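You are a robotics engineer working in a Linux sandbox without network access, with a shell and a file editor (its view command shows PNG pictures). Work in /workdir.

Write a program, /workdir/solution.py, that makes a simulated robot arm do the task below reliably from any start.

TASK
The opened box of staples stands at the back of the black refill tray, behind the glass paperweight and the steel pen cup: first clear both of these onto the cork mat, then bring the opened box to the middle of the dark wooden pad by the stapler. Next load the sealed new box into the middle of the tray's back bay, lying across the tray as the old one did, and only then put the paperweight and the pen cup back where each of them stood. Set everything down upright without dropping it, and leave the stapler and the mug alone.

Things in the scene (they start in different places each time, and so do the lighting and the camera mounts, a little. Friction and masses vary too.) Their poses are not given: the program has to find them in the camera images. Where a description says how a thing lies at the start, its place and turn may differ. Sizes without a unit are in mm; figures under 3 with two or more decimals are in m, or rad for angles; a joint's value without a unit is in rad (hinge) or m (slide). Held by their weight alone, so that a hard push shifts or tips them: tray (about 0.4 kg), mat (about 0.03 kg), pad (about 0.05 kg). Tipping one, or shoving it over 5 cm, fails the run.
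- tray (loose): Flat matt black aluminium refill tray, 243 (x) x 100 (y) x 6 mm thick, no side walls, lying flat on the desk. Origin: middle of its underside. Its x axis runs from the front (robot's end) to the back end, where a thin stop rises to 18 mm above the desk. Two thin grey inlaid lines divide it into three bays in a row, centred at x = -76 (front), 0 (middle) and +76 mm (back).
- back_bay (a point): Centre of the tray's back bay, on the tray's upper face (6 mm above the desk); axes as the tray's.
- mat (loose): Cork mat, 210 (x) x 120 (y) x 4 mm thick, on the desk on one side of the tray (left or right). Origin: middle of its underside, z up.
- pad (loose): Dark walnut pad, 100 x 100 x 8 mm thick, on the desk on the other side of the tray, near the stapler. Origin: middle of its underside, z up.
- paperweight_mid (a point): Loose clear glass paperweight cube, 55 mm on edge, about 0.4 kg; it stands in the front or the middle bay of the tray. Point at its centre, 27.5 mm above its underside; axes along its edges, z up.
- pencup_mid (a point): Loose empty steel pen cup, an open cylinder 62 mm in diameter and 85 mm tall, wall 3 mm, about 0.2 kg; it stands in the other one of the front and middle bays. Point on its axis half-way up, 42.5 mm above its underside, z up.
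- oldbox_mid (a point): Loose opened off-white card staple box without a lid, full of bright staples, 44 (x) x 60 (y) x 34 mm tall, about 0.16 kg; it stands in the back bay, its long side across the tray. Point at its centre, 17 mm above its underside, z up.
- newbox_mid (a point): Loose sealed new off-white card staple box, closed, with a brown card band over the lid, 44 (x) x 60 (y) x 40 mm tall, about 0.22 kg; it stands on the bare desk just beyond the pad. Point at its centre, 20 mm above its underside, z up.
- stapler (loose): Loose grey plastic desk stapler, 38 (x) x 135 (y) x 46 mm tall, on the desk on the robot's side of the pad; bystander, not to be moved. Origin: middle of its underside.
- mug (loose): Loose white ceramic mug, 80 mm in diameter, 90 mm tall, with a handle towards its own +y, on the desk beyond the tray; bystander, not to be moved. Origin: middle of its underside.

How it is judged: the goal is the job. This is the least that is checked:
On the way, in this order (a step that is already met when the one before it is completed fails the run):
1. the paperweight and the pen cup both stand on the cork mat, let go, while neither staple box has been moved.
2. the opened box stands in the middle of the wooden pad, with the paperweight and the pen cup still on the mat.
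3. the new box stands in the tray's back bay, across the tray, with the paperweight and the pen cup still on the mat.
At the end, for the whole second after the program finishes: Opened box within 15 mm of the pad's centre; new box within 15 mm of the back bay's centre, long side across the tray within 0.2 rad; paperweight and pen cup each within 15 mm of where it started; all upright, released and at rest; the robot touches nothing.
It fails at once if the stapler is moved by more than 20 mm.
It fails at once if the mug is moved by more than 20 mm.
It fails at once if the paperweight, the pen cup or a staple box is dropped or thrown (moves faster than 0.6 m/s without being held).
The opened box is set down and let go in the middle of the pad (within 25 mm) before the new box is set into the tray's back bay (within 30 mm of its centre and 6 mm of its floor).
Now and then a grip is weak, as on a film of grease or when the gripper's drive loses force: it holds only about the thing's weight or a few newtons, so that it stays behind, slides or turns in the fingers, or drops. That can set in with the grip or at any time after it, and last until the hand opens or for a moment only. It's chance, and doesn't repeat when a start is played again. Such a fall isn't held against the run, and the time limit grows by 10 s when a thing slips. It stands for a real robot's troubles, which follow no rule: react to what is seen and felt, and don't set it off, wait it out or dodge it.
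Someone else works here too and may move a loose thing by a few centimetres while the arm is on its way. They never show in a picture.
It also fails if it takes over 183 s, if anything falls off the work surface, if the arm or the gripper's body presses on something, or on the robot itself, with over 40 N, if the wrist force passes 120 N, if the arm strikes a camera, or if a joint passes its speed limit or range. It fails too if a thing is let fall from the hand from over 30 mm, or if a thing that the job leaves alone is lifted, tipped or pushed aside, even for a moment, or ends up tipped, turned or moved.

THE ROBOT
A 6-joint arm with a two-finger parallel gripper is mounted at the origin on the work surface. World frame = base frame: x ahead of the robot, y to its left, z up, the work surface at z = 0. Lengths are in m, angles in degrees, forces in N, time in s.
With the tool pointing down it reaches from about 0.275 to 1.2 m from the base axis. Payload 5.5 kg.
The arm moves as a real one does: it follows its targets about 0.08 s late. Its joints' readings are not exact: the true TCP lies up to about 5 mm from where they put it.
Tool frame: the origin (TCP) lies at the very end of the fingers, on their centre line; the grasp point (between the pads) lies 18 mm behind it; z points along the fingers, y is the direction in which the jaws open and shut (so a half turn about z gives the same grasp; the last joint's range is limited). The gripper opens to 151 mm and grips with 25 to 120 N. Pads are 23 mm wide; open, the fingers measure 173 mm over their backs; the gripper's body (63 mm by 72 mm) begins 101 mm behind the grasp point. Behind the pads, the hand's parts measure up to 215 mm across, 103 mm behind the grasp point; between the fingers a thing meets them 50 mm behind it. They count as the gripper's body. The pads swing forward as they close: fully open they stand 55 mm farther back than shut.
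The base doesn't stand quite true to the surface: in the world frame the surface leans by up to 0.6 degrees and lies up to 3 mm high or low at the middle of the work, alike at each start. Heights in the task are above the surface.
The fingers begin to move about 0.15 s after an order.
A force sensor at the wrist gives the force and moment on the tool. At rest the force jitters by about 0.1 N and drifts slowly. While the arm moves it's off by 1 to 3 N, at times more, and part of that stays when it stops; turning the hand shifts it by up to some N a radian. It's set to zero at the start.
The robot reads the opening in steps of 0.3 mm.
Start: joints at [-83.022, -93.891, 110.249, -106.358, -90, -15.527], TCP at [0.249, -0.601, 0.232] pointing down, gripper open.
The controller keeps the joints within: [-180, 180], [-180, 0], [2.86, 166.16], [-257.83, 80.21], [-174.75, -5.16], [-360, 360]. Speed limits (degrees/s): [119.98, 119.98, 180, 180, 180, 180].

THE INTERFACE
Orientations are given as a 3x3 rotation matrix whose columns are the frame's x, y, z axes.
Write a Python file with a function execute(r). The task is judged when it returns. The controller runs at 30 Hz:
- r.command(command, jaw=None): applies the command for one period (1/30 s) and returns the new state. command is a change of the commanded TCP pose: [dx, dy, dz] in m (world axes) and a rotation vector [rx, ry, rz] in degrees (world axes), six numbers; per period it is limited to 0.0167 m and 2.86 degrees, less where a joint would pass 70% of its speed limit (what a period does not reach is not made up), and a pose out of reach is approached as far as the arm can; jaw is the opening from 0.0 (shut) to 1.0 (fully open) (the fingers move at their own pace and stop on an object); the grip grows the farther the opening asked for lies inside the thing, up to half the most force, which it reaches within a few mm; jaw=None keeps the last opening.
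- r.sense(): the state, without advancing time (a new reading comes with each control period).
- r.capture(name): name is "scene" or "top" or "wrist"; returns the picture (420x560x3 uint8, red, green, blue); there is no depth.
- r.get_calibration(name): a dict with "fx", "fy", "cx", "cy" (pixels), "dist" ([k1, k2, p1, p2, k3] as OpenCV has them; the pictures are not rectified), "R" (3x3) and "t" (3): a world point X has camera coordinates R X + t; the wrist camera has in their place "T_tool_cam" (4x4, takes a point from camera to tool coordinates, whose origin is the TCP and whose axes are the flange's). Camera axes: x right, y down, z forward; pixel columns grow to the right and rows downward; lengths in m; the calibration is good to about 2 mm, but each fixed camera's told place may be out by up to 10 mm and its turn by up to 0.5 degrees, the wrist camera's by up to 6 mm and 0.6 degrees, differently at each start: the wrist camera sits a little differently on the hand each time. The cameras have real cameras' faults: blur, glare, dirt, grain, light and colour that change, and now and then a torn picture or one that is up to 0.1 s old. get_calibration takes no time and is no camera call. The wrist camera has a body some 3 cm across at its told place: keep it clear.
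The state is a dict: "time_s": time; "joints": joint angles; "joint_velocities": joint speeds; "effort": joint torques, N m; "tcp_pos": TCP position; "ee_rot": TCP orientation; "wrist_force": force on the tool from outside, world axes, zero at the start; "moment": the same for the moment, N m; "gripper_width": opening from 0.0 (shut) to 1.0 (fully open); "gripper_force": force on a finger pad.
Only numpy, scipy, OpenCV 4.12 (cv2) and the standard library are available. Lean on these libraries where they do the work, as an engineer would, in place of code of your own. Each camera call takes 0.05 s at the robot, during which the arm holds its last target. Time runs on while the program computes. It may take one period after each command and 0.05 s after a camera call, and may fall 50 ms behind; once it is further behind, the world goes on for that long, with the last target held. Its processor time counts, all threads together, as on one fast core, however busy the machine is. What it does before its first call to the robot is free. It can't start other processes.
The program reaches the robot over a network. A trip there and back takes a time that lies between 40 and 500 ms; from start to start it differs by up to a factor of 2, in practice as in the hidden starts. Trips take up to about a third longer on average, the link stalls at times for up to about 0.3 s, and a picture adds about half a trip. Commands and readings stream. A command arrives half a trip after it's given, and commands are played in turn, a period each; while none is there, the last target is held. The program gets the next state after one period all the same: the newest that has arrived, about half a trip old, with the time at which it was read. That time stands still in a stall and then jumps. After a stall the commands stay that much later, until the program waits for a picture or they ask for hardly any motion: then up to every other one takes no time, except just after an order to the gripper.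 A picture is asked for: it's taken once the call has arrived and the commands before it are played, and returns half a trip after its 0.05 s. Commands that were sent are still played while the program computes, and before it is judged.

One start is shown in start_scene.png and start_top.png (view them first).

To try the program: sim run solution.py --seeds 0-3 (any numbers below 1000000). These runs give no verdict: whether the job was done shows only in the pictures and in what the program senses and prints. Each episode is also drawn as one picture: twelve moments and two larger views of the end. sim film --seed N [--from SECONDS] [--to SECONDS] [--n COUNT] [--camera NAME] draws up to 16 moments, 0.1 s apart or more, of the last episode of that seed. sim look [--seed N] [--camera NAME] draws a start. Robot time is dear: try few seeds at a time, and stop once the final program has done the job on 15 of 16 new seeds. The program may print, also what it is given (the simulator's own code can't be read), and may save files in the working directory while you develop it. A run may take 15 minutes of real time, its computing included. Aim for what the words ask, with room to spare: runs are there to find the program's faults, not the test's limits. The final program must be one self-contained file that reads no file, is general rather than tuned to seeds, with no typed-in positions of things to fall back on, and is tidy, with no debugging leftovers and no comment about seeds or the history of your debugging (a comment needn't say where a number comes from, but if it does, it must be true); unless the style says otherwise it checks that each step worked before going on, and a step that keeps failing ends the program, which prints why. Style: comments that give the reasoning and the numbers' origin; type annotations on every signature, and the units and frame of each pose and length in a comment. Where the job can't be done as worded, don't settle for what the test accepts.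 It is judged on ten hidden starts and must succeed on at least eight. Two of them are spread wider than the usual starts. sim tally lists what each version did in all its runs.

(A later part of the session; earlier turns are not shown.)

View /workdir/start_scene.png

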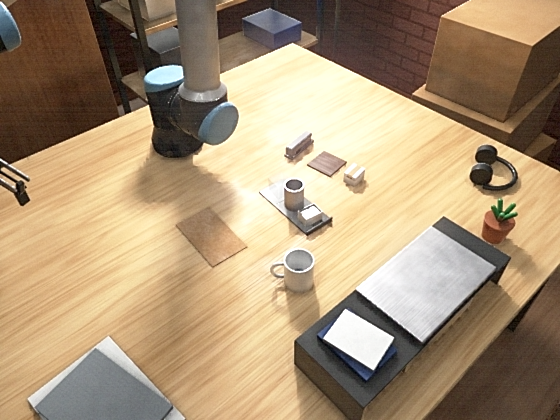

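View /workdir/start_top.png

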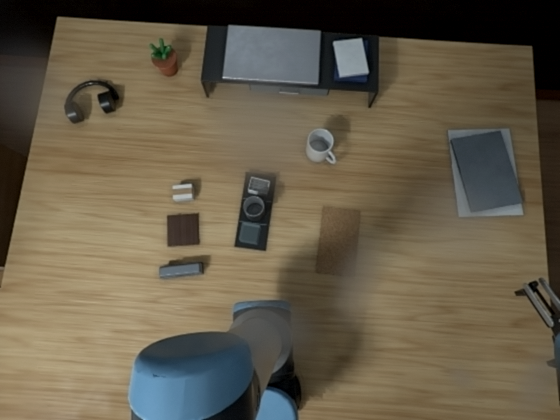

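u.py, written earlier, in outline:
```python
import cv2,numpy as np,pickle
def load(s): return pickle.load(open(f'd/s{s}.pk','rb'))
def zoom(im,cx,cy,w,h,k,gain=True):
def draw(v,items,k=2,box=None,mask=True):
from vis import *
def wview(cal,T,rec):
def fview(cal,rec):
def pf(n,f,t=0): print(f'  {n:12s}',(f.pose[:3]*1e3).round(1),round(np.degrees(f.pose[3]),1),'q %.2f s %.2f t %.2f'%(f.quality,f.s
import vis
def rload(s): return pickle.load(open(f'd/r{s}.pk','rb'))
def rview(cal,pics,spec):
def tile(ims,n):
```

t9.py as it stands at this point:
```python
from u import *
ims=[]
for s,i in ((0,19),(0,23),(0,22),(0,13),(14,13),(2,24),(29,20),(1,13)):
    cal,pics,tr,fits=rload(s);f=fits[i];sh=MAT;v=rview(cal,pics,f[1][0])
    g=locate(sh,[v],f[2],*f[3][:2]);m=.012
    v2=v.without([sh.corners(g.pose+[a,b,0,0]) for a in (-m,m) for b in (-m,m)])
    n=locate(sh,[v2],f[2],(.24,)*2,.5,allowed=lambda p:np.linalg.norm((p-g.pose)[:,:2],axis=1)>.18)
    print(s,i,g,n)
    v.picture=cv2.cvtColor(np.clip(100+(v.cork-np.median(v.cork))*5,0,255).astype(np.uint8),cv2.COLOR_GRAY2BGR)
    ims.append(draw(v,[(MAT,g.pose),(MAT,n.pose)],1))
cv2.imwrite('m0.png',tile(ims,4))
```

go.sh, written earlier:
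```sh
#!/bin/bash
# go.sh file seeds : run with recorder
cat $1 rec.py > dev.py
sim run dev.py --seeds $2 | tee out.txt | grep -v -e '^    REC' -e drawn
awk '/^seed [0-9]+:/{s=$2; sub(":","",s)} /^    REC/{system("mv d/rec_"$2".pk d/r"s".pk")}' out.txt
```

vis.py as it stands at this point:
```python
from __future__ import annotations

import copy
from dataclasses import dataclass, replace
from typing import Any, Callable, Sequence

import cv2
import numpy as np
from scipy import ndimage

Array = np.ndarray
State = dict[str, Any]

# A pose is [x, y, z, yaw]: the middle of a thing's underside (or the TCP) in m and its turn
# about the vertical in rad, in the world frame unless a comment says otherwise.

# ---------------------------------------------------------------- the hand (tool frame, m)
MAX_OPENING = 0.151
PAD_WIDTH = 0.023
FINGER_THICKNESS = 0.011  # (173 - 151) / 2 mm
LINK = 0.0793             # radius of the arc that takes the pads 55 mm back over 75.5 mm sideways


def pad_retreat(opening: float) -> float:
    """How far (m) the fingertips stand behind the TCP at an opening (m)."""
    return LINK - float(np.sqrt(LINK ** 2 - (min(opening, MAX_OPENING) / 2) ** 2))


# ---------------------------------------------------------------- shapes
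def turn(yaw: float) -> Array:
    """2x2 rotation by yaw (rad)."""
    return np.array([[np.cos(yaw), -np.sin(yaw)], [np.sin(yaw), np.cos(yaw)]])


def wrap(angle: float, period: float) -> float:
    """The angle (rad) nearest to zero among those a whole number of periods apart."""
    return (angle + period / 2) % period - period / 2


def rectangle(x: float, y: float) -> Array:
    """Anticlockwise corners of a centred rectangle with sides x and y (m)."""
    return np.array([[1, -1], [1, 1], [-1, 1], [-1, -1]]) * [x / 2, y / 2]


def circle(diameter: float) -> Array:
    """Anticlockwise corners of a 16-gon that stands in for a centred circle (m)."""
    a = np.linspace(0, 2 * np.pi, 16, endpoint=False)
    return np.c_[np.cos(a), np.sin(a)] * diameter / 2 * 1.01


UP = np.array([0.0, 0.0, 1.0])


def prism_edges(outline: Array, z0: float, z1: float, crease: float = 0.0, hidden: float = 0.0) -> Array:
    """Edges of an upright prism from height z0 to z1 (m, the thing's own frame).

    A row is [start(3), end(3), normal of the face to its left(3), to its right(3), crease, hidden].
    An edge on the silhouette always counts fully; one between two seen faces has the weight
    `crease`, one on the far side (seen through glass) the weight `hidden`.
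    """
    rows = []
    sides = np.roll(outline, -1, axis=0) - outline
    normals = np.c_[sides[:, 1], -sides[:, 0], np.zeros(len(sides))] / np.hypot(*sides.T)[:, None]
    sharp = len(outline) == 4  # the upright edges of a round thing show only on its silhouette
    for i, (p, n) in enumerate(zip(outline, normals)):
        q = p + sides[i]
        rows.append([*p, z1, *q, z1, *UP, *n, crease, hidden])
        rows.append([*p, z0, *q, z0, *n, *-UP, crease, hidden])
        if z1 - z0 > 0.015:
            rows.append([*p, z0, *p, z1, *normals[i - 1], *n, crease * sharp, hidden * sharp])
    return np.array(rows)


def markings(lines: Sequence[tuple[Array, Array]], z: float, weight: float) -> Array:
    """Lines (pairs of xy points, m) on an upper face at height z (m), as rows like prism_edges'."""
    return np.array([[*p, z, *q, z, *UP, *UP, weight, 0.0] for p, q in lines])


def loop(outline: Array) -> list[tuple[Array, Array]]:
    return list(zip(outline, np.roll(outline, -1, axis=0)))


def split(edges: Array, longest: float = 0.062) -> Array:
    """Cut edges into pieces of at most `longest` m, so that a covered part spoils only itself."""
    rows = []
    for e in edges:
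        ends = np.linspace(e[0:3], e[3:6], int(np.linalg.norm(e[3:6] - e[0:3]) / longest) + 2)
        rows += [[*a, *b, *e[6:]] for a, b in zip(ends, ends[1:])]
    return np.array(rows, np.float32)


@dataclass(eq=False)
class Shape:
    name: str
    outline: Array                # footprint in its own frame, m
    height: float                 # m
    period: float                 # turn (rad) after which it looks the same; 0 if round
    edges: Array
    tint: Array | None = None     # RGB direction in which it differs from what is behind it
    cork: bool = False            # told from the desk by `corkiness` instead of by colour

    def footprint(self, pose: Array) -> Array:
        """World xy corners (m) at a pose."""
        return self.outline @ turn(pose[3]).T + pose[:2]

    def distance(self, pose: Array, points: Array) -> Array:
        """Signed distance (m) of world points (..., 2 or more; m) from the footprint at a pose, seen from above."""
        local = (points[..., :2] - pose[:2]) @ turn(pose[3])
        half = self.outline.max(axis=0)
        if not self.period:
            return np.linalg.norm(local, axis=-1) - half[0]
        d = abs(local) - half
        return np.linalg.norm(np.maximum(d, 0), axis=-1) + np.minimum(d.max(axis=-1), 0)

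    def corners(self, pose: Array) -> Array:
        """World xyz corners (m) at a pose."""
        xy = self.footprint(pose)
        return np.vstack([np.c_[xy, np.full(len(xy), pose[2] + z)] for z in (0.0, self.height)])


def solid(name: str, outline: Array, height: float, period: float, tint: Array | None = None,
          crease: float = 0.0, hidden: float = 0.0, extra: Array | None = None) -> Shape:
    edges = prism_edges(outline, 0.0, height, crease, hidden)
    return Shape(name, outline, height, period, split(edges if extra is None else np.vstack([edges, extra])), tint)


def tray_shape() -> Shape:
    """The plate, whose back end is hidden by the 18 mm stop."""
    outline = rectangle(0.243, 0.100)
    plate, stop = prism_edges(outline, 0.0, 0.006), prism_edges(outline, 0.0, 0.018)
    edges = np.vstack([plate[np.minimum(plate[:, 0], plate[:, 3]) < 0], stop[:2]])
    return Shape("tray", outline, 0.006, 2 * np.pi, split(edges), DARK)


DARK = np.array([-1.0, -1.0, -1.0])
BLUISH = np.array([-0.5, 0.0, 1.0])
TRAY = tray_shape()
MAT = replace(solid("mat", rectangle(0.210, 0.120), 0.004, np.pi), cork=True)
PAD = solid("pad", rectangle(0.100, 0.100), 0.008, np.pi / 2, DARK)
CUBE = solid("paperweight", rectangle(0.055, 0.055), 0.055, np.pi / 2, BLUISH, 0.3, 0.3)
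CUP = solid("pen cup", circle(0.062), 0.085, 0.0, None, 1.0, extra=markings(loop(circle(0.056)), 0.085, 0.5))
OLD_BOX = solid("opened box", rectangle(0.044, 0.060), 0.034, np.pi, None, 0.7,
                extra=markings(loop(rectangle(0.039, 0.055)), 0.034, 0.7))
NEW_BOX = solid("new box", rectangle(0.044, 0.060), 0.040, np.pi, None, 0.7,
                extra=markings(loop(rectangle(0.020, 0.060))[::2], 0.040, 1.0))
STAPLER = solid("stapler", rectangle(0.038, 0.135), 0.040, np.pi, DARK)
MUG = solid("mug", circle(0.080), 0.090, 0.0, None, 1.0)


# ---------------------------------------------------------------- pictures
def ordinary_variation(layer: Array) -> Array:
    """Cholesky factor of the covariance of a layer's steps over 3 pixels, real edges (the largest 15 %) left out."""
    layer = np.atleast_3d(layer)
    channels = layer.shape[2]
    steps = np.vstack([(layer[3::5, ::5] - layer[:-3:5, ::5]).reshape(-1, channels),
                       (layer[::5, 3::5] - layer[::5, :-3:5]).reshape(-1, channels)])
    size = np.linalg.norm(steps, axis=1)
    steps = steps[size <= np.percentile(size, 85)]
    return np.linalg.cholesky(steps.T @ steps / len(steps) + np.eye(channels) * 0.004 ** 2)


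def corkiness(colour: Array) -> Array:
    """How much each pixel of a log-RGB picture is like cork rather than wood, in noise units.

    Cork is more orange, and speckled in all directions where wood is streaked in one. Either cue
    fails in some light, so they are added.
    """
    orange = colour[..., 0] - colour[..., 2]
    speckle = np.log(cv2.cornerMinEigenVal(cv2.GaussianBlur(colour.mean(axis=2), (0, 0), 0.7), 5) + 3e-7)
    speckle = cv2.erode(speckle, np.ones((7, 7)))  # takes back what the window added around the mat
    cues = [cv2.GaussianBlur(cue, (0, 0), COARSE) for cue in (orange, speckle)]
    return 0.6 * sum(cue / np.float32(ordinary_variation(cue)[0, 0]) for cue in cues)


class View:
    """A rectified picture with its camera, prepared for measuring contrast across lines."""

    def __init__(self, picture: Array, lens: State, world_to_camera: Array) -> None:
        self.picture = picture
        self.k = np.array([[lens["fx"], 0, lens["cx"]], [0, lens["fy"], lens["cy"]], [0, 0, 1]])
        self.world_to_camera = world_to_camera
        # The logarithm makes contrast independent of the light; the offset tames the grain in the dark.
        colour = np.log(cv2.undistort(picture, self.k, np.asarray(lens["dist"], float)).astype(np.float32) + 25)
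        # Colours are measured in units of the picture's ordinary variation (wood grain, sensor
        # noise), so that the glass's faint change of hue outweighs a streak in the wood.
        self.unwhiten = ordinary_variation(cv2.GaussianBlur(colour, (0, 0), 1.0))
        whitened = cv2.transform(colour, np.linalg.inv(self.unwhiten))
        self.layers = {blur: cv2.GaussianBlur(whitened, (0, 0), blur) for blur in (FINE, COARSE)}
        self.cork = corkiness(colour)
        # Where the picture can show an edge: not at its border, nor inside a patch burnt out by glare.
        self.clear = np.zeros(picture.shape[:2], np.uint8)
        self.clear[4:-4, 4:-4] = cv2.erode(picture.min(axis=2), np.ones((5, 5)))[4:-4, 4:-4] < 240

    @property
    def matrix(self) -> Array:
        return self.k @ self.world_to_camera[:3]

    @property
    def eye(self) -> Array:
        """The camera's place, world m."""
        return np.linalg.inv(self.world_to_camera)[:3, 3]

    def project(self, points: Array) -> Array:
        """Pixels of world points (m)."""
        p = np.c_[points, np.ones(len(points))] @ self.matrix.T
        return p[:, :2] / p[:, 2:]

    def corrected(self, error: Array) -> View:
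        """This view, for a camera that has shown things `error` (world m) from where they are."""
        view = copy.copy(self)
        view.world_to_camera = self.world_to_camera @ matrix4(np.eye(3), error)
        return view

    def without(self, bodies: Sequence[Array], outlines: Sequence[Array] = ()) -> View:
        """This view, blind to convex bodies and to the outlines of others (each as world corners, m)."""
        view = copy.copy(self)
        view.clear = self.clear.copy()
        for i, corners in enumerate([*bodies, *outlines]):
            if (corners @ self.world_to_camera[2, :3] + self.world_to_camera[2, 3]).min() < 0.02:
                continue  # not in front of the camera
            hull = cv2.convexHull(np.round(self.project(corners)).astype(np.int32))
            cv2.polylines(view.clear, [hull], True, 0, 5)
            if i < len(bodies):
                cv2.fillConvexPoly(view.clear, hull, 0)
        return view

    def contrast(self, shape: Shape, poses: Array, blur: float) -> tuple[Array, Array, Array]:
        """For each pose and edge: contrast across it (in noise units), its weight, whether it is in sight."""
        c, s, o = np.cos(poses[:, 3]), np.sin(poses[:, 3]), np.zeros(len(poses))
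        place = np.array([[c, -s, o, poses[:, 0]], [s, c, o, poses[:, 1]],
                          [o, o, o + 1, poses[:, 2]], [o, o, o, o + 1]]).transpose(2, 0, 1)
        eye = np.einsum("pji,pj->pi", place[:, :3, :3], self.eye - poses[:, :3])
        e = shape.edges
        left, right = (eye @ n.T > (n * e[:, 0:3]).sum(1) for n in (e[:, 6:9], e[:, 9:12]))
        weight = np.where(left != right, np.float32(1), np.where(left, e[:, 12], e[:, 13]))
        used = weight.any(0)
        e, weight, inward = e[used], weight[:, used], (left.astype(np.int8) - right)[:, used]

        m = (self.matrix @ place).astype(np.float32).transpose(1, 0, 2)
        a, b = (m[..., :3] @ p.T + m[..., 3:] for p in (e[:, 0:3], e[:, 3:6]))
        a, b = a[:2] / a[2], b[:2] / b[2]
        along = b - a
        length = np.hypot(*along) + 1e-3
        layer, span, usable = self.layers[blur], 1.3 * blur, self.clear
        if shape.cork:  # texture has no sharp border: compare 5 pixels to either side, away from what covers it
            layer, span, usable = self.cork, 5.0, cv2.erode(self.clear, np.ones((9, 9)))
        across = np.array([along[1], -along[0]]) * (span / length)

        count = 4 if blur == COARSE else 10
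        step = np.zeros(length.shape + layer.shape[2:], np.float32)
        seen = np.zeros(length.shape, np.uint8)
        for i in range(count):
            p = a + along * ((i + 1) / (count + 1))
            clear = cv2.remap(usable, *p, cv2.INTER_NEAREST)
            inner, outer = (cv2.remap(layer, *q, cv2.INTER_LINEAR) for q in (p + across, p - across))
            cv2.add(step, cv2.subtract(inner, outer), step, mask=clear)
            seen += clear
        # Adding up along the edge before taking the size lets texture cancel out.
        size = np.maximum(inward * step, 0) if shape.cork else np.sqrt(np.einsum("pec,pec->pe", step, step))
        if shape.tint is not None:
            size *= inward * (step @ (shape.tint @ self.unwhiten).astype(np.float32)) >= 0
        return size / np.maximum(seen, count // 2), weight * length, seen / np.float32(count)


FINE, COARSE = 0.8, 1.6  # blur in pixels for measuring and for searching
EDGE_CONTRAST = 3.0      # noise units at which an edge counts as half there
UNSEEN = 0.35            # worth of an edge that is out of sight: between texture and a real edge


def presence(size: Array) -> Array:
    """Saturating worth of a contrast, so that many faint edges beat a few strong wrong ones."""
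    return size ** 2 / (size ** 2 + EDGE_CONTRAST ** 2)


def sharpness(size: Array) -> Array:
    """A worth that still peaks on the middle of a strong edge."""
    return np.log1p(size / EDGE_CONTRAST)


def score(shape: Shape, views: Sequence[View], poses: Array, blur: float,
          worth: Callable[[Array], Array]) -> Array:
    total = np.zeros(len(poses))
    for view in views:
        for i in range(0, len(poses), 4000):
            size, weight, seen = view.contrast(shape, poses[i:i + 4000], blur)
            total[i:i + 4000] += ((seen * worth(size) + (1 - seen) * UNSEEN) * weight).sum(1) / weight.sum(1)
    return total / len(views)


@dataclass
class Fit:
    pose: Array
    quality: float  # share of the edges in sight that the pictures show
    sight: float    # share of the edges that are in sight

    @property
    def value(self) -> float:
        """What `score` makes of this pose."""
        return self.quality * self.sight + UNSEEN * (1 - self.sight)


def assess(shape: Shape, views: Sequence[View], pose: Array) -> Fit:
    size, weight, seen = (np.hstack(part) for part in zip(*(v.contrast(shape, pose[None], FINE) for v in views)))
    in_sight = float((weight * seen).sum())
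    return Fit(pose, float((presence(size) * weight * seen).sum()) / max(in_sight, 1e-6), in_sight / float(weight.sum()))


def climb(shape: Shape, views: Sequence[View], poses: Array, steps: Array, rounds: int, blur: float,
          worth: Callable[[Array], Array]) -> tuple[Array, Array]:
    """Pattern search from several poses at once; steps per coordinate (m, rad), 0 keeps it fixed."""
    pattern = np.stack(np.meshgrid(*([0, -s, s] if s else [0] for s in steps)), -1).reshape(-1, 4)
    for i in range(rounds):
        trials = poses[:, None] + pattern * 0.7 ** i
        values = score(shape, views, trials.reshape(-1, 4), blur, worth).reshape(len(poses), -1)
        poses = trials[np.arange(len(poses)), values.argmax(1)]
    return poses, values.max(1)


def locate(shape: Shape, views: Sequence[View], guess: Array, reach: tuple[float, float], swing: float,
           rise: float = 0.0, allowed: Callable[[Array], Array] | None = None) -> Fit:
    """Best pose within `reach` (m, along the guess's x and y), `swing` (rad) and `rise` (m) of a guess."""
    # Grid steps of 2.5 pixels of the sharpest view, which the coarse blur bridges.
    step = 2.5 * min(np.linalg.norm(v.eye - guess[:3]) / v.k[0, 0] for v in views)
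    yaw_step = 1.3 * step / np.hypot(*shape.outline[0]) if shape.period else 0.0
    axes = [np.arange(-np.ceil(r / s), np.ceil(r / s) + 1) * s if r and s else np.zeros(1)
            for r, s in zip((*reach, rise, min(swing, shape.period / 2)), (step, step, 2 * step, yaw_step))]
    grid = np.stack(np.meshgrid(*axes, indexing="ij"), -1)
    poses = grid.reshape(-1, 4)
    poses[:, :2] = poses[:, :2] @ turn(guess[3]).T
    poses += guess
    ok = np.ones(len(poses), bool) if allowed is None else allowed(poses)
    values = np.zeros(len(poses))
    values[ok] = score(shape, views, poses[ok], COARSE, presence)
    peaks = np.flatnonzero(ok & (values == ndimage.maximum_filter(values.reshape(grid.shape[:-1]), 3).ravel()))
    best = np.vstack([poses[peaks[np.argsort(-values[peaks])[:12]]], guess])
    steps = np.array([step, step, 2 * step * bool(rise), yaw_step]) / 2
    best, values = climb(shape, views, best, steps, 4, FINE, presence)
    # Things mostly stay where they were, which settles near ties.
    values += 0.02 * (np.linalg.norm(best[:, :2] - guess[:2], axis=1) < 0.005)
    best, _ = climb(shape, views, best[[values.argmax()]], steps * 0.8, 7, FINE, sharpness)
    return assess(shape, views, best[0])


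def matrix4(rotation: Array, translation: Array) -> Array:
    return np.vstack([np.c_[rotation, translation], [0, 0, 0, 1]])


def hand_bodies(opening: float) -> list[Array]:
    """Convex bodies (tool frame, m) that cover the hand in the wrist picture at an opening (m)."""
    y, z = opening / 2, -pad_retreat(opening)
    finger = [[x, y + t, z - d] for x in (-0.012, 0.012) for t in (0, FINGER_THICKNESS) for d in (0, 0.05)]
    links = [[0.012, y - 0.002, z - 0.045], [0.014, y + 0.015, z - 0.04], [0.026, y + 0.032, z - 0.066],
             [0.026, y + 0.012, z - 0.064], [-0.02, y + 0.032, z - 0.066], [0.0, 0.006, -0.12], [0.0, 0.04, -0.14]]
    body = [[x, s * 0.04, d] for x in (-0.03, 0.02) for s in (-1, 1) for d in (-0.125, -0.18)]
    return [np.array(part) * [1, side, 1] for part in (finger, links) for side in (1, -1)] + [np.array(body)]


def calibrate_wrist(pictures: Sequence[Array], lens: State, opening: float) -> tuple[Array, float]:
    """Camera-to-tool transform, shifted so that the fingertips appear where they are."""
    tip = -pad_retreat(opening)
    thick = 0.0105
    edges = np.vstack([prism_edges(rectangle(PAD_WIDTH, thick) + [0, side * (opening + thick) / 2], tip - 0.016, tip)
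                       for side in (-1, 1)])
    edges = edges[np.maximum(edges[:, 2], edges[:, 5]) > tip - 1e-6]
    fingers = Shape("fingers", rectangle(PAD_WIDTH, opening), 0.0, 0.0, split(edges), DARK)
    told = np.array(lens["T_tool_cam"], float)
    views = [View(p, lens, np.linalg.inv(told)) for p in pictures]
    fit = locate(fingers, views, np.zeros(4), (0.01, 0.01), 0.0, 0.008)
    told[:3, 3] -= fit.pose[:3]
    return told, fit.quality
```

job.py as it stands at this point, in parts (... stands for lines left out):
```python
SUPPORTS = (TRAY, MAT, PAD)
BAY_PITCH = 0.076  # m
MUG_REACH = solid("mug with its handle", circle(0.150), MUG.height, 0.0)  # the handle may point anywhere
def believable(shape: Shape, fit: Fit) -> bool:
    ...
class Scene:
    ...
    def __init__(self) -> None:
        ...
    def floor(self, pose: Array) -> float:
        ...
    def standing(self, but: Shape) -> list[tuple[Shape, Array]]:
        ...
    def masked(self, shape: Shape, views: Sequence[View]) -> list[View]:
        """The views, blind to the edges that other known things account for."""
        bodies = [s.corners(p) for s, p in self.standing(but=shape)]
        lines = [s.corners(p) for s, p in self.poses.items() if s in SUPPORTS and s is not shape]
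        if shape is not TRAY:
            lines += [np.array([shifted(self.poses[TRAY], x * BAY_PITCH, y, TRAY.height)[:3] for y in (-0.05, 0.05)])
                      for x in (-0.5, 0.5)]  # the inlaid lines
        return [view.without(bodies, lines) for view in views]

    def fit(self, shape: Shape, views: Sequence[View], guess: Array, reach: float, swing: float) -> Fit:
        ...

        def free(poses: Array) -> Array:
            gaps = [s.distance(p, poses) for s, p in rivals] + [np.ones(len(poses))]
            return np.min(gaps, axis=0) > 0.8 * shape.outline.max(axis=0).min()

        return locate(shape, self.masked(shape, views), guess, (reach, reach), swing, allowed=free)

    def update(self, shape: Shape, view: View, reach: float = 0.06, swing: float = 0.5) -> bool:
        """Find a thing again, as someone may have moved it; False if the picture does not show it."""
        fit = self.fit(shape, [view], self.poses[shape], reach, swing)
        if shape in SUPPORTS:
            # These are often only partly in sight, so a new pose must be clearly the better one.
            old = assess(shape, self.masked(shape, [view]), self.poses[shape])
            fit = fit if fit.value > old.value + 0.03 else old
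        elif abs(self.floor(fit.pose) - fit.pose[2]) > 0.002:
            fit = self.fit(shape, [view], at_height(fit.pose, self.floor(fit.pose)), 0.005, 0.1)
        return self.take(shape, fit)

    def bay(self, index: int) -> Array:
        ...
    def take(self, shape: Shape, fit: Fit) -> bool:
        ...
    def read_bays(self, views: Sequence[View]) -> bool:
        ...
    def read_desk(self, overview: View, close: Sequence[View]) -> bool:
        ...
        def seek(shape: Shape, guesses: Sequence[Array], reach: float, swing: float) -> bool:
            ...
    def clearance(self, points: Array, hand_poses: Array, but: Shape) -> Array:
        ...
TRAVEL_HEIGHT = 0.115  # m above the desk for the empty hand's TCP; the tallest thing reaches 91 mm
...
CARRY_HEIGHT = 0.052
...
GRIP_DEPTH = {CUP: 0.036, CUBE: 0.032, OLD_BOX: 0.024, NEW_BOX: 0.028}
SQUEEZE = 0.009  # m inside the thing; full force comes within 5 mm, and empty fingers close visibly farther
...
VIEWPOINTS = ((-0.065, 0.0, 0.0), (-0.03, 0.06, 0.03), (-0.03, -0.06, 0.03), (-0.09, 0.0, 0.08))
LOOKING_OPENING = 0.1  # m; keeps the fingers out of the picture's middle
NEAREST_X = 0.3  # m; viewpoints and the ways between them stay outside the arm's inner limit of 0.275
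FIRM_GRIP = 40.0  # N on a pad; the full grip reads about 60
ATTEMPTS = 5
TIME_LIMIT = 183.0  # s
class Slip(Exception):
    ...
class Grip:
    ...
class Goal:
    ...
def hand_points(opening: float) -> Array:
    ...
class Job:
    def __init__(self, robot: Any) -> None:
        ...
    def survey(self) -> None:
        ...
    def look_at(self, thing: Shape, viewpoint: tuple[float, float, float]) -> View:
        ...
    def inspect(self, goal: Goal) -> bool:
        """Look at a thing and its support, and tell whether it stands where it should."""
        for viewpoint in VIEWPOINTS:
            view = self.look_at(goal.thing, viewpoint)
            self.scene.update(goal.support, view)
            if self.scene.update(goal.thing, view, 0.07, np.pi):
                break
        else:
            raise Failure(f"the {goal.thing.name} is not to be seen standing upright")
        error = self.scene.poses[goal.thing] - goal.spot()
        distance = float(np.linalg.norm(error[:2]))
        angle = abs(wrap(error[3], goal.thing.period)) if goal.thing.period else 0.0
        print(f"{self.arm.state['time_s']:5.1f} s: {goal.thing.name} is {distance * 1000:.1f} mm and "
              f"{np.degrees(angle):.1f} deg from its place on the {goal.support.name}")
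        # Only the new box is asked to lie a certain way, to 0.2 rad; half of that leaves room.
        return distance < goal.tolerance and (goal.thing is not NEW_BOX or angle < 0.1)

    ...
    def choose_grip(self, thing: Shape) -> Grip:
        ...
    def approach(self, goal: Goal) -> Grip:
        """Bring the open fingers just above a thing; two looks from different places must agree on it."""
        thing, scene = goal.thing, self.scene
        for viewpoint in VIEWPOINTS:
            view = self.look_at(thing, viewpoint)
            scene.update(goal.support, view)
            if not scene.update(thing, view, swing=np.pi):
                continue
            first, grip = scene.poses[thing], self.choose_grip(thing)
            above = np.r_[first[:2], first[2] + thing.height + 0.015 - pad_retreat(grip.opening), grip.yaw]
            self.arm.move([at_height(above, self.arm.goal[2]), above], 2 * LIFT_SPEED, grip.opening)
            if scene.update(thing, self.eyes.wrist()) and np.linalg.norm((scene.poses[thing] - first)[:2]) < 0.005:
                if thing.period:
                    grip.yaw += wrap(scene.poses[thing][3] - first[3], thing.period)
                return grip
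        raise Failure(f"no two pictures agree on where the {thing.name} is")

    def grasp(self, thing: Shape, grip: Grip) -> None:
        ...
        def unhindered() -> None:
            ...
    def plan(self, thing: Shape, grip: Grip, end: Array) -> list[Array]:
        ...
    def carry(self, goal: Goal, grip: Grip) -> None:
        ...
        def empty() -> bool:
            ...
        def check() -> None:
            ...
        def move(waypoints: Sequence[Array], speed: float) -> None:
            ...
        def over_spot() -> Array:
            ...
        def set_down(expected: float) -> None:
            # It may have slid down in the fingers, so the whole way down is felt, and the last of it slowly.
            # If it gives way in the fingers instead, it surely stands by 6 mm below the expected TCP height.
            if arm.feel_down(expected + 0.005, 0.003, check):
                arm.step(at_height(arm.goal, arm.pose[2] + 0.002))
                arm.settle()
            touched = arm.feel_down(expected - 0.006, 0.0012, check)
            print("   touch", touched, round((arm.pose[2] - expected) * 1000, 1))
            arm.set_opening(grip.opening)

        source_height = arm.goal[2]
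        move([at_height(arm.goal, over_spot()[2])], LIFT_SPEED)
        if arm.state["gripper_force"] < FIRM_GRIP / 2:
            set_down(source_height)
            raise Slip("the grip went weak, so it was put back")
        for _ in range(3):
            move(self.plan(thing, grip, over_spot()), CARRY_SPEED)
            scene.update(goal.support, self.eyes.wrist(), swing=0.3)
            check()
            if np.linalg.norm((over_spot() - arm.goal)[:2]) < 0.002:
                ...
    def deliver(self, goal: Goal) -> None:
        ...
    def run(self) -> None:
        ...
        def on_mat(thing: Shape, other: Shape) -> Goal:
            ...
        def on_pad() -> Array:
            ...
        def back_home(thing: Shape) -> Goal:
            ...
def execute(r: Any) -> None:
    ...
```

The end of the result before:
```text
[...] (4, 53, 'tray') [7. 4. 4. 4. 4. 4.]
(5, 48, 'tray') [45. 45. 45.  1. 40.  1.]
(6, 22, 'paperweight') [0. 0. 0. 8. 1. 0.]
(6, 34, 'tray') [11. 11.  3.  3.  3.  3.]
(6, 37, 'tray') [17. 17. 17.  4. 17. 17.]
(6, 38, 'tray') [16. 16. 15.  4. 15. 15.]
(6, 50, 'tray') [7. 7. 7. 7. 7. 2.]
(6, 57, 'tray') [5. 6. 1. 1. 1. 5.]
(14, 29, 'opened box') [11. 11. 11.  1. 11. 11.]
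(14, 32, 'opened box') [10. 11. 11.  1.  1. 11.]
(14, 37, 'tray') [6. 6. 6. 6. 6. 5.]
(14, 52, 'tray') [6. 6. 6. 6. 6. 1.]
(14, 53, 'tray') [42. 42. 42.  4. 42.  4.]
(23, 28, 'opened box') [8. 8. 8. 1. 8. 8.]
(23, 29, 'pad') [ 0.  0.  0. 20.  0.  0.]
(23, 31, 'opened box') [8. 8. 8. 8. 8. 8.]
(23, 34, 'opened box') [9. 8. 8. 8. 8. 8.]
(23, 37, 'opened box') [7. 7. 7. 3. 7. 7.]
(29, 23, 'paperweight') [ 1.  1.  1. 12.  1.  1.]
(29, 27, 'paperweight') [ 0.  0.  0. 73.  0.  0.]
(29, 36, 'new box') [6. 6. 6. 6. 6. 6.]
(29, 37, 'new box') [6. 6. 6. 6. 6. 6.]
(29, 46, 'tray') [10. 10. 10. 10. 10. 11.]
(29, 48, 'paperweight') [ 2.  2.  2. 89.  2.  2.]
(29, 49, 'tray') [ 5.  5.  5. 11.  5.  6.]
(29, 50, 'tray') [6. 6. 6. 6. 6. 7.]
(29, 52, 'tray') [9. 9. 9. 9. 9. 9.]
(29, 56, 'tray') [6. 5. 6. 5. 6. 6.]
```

```bash
cd /workdir; cat > t9.py <<'E'
from u import *
ims=[]
for s,i,j in ((23,27,27),(23,28,27),(14,29,28),(4,29,28),(4,32,31),(5,26,26)):
    cal,pics,tr,fits=rload(s);print([(k,fits[k][0],fits[k][4],round(fits[k][5],2)) for k in range(i-1,i+1)])
    f=fits[i];v=rview(cal,pics,f[1][0]);p=fits[j][4] if fits[j][0]==f[0] else f[4];c=v.project(OLD_BOX.corners(p)).mean(0)
    ims.append(np.vstack([draw(v,it,4,(c[0],c[1],90,90),mask=False) for it in ([],[(OLD_BOX,p)])]))
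cv2.imwrite('m0.png',np.hstack(ims));ims=[]
for s,i in ((6,45),(6,37),(29,46),(29,52),(4,43)):
    cal,pics,tr,fits=rload(s)
    f=fits[i];v=rview(cal,pics,f[1][0]);p=fits[2][4];c=v.project(TRAY.corners(p)).mean(0)
    im=draw(v,[(TRAY,p)],3,mask=False)
    for x in (-.038,.038):
        for y in (-.045,0,.045):
            q=v.project(np.array([[*(p[:2]+turn(p[3])@[x,y]),p[2]+.006]]))[0];cv2.circle(im,tuple(((q+.5)*3).astype(int)),3,(0,0,255),-1)
    x=int(np.clip(c[0]*3-220,0,1680-440));ims.append(im[:900,x:x+440])
cv2.imwrite('m1.png',np.hstack(ims))
E
python3 t9.py
```

View /workdir/m0.png

View /workdir/m1.png

```text
[(26, 'pad', array([ 0.5069,  0.3267, -0.002 , -0.047 ]), 0.99), (27, 'opened box', array([ 0.6409,  0.0731,  0.004 , -0.1107]), 0.99)]
[(27, 'opened box', array([ 0.6409,  0.0731,  0.004 , -0.1107]), 0.99), (28, 'opened box', array([ 0.6491,  0.0727,  0.004 , -0.1079]), 0.89)]
[(28, 'opened box', array([0.6923, 0.0468, 0.006 , 0.218 ]), 0.99), (29, 'opened box', array([0.7029, 0.0487, 0.006 , 0.2143]), 0.89)]
[(28, 'opened box', array([ 0.6503, -0.0466,  0.0042, -0.2079]), 0.99), (29, 'opened box', array([ 0.6575, -0.0486,  0.0042, -0.2096]), 0.92)]
[(31, 'opened box', array([ 0.6539, -0.0503,  0.0042, -0.1744]), 0.98), (32, 'opened box', array([ 0.6539, -0.0501,  0.0042, -0.1992]), 0.9)]
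[(25, 'paperweight', array([ 0.4861,  0.3025,  0.0034, -0.1416]), 0.91), (26, 'pad', array([ 0.4336, -0.1626, -0.0006, -0.0839]), 0.99)]
```

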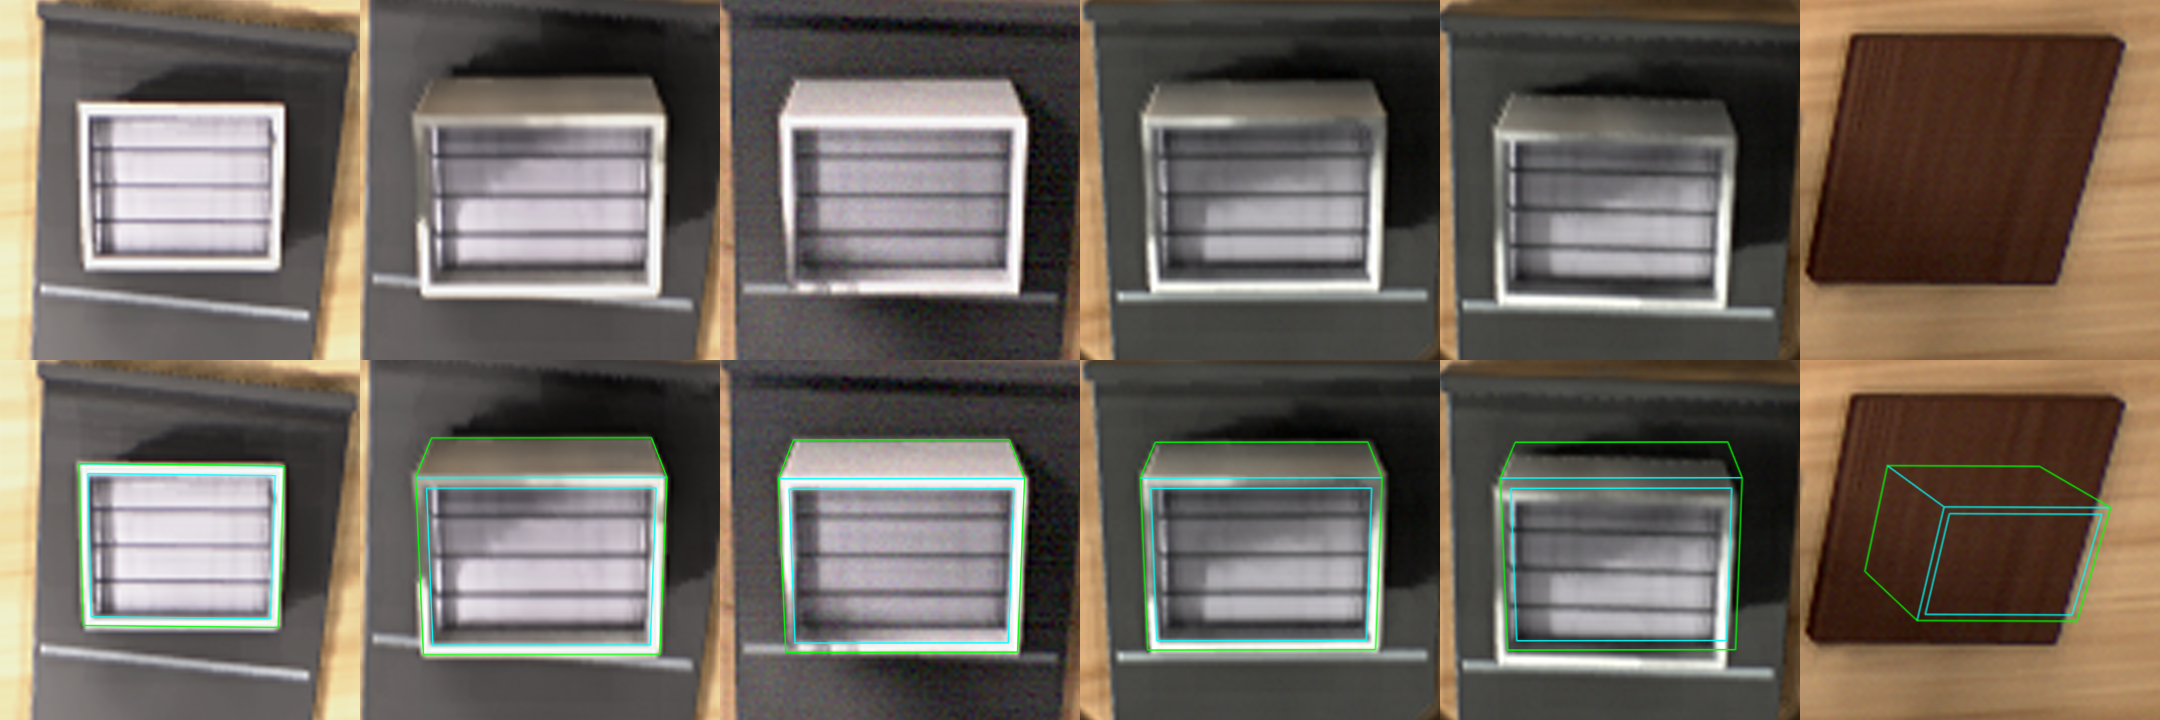

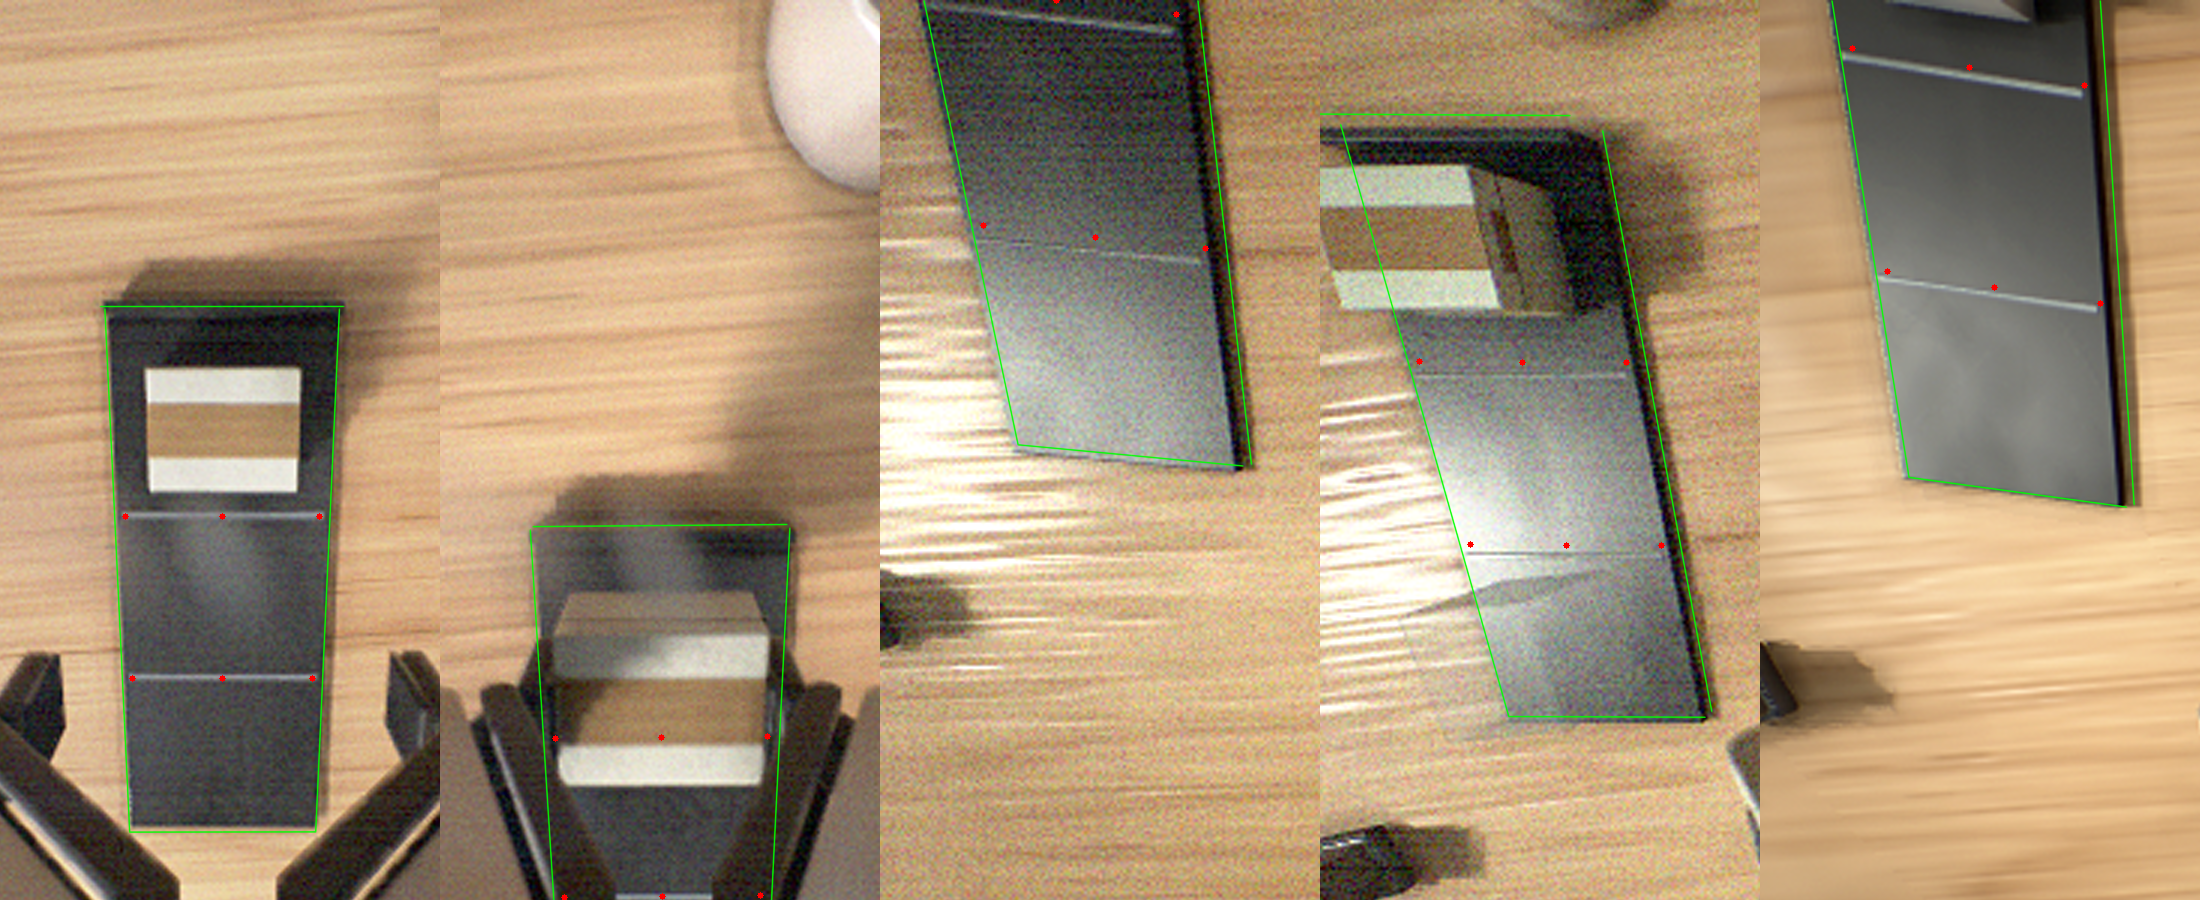

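```bash
cd /workdir; python3 - <<'E'
def rep(s,a,b):
    assert s.count(a)==1,a
    return s.replace(a,b)
s=open('vis.py').read()
s=rep(s,"steps, 4, FINE, presence)","steps, 4, FINE, merit)")
s=rep(s,"poses[ok], COARSE, presence)","poses[ok], COARSE, merit)")
s=rep(s,'''def score(shape''','''def merit(size: Array) -> Array:
    """Mostly presence, with enough sharpness to prefer a real edge to a shadow's."""
    return 0.8 * presence(size) + 0.2 * sharpness(size)


def score(shape''')
s=rep(s,'''"""What `score` makes of this pose."""''','''"""Quality with the edges out of sight counted in, for comparing poses."""''')
s=rep(s,'rectangle(0.039, 0.055)','rectangle(0.038, 0.054)')
open('vis.py','w').write(s)
s=open('job.py').read()
a=s.index('        lines = [s.corners(p)');b=s.index('        return [view.without(bodies')
s=s[:a]+'''        lines = []
        if shape in (CUBE, MAT):  # their faint edges would lose against the flat things' outlines and the inlaid lines
            lines = [s.corners(p) for s, p in self.poses.items() if s in SUPPORTS and s is not shape]
            lines += [np.array([shifted(self.bay(0), x * BAY_PITCH, y)[:3] for y in (-0.05, 0.05)]) for x in (-0.5, 0.5)]
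'''+s[b:]
a=s.index('    def update(self');b=s.index('    def bay(')
s=s[:a]+'''    def find(self, thing: Shape, view: View) -> bool:
        """Search for a thing that may have been moved, turned or dropped; False if the picture does not show it."""
        fit = self.fit(thing, [view], self.poses[thing], 0.07, np.pi)
        if abs(self.floor(fit.pose) - fit.pose[2]) > 0.002:
            fit = self.fit(thing, [view], at_height(fit.pose, self.floor(fit.pose)), 0.005, 0.1)
        return self.take(thing, fit)

    def confirm(self, shape: Shape, view: View) -> bool:
        """Check a well-known pose; a picture that is partial or slanted may only overrule it clearly."""
        pose = self.poses[shape]
        near, far = self.fit(shape, [view], pose, 0.002, 0.02), self.fit(shape, [view], pose, 0.06, 0.3)
        if far.value > near.value and far.quality > near.quality + 0.08:
            return self.take(shape, far)  # someone has moved it
        # Away from the camera its small errors of turn add several mm.
        if np.linalg.norm((view.eye - pose[:3])[:2]) < 0.13 and near.sight > 0.45:
            return self.take(shape, near)
        return believable(shape, near)

'''+s[b:]
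s=rep(s,'''            self.scene.update(goal.support, view)
            if self.scene.update(goal.thing, view, 0.07, np.pi):
                break
''','''            if self.scene.find(goal.thing, view):
                self.scene.confirm(goal.support, view)
                break
''')
s=rep(s,'''            scene.update(goal.support, view)
            if not scene.update(thing, view, swing=np.pi):
                continue
''','''            if not scene.find(thing, view):
                continue
            scene.confirm(goal.support, view)
''')
s=rep(s,"if scene.update(thing, self.eyes.wrist())","if scene.confirm(thing, self.eyes.wrist())")
s=rep(s,"scene.update(goal.support, self.eyes.wrist(), swing=0.3)","scene.confirm(goal.support, self.eyes.wrist())")
s=rep(s,"arm.goal)[:2]) < 0.002:","arm.goal)[:2]) < goal.tolerance / 2:")
open('job.py','w').write(s)
E
cat vis.py act.py job.py > e1.py; ./go.sh e1.py 23; ./go.sh e1.py 6-9
```

```text
seed 23: ran (129.57 s, 7.27 s of it while the program computed)
  peaks (forces smoothed over 0.04 s; joint_speed as a share of its limit): {'wrist_N': 18.99, 'joint_speed': 0.31}; upsets: ['mat was moved 27 mm at 3.2 s']
  printed:
       touch True 1.6
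     23.7 s: pen cup is 1.3 mm and 0.0 deg from its place on the mat
       touch True 1.5
     44.4 s: paperweight is 3.5 mm and 1.2 deg from its place on the mat
       touch True -0.6
     62.7 s: opened box is 1.3 mm and 0.1 deg from its place on the pad
       touch True 1.5
     82.8 s: new box is 1.9 mm and 0.3 deg from its place on the tray
       touch True -0.6
    104.6 s: paperweight is 2.2 mm and 0.0 deg from its place on the tray
       touch True -0.4
    122.3 s: pen cup is 0.3 mm and 0.0 deg from its place on the tray
    123.8 s: paperweight is 2.5 mm and 0.0 deg from its place on the tray
    125.5 s: new box is 1.8 mm and 0.1 deg from its place on the tray
    127.8 s: opened box is 1.0 mm and 0.7 deg from its place on the pad
    done
1 run
seed 6: ran (129.76 s, 7.7 s of it while the program computed)
  peaks (forces smoothed over 0.04 s; joint_speed as a share of its limit): {'wrist_N': 25.13, 'joint_speed': 0.34}
  printed:
       touch True -0.2
     26.0 s: pen cup is 1.0 mm and 0.0 deg from its place on the mat
       touch True -0.4
     45.5 s: paperweight is 1.2 mm and 3.0 deg from its place on the mat
       touch True 1.4
     63.0 s: opened box is 2.6 mm and 0.3 deg from its place on the pad
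     69.4 s: new box: it slipped out of the fingers
     71.4 s: new box is 228.3 mm and 5.3 deg from its place on the tray
       touch True -0.4
     86.9 s: new box is 0.8 mm and 0.1 deg from its place on the tray
       touch True 1.4
    106.7 s: paperweight is 1.2 mm and 0.2 deg from its place on the tray
       touch True 1.5
    123.0 s: pen cup is 0.6 mm and 0.0 deg from its place on the tray
    124.3 s: paperweight is 1.1 mm and 0.3 deg from its place on the tray
    125.8 s: new box is 1.0 mm and 0.1 deg from its place on the tray
    128.0 s: opened box is 3.0 mm and 0.6 deg from its place on the pad
    done
seed 7: ran (171.94 s, 9.19 s of it while the program computed)
  peaks (forces smoothed over 0.04 s; joint_speed as a share of its limit): {'wrist_N': 27.34, 'joint_speed': 0.38}
  printed:
       touch True 1.7
     23.7 s: pen cup is 22.6 mm and 0.0 deg from its place on the mat
       touch True 0.5
     38.1 s: pen cup is 21.6 mm and 0.0 deg from its place on the mat
       touch True 0.6
     52.5 s: pen cup is 22.4 mm and 0.0 deg from its place on the mat
       touch True 0.5
     69.1 s: pen cup is 23.1 mm and 0.0 deg from its place on the mat
       touch True 0.7
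     82.9 s: pen cup is 0.9 mm and 0.0 deg from its place on the mat
       touch True 1.9
    100.8 s: paperweight is 4.2 mm and 1.1 deg from its place on the mat
       touch True -0.2
    119.0 s: opened box is 0.7 mm and 0.4 deg from its place on the pad
       touch True 1.6
    135.4 s: new box is 2.2 mm and 0.2 deg from its place on the tray
       touch True -0.5
    153.5 s: paperweight is 2.0 mm and 0.5 deg from its place on the tray
       touch True -0.2
    170.2 s: pen cup is 1.3 mm and 0.0 deg from its place on the tray
    done
seed 8: ran (136.84 s, 7.82 s of it while the program computed)
  peaks (forces smoothed over 0.04 s; joint_speed as a share of its limit): {'wrist_N': 19.69, 'joint_speed': 0.37}; upsets: ['mat was moved 16 mm at 13.3 s']
  printed:
       touch True -0.1
     24.8 s: pen cup is 16.7 mm and 0.0 deg from its place on the mat
       touch True 0.6
     40.3 s: pen cup is 0.8 mm and 0.0 deg from its place on the mat
       touch True -0.3
     59.2 s: paperweight is 5.5 mm and 0.0 deg from its place on the mat
       touch True 1.7
     76.3 s: opened box is 1.4 mm and 0.7 deg from its place on the pad
       touch True -0.7
     95.5 s: new box is 1.0 mm and 0.2 deg from its place on the tray
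       touch True 1.4
    113.8 s: paperweight is 2.0 mm and 0.0 deg from its place on the tray
       touch True 1.3
    129.8 s: pen cup is 1.0 mm and 0.0 deg from its place on the tray
    131.3 s: paperweight is 1.6 mm and 0.0 deg from its place on the tray
    132.9 s: new box is 1.2 mm and 0.2 deg from its place on the tray
    135.1 s: opened box is 1.2 mm and 0.5 deg from its place on the pad
    done
seed 9: ran (121.83 s, 7.24 s of it while the program computed)
  peaks (forces smoothed over 0.04 s; joint_speed as a share of its limit): {'wrist_N': 24.46, 'joint_speed': 0.34}; upsets: ['mat was moved 22 mm at 13.9 s']
  printed:
       touch True -0.5
     24.1 s: pen cup is 5.4 mm and 0.0 deg from its place on the mat
       touch True -0.6
     44.4 s: paperweight is 2.5 mm and 0.8 deg from its place on the mat
       touch True 1.4
     61.5 s: opened box is 2.9 mm and 0.3 deg from its place on the pad
       touch True -0.5
     78.2 s: new box is 1.1 mm and 0.1 deg from its place on the tray
       touch True 1.6
     98.0 s: paperweight is 2.1 mm and 0.3 deg from its place on the tray
       touch True 1.7
    115.0 s: pen cup is 0.5 mm and 0.0 deg from its place on the tray
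    116.3 s: paperweight is 2.0 mm and 0.3 deg from its place on the tray
    117.9 s: new box is 1.0 mm and 0.1 deg from its place on the tray
    120.1 s: opened box is 2.7 mm and 0.0 deg from its place on the pad
    done
4 run
```

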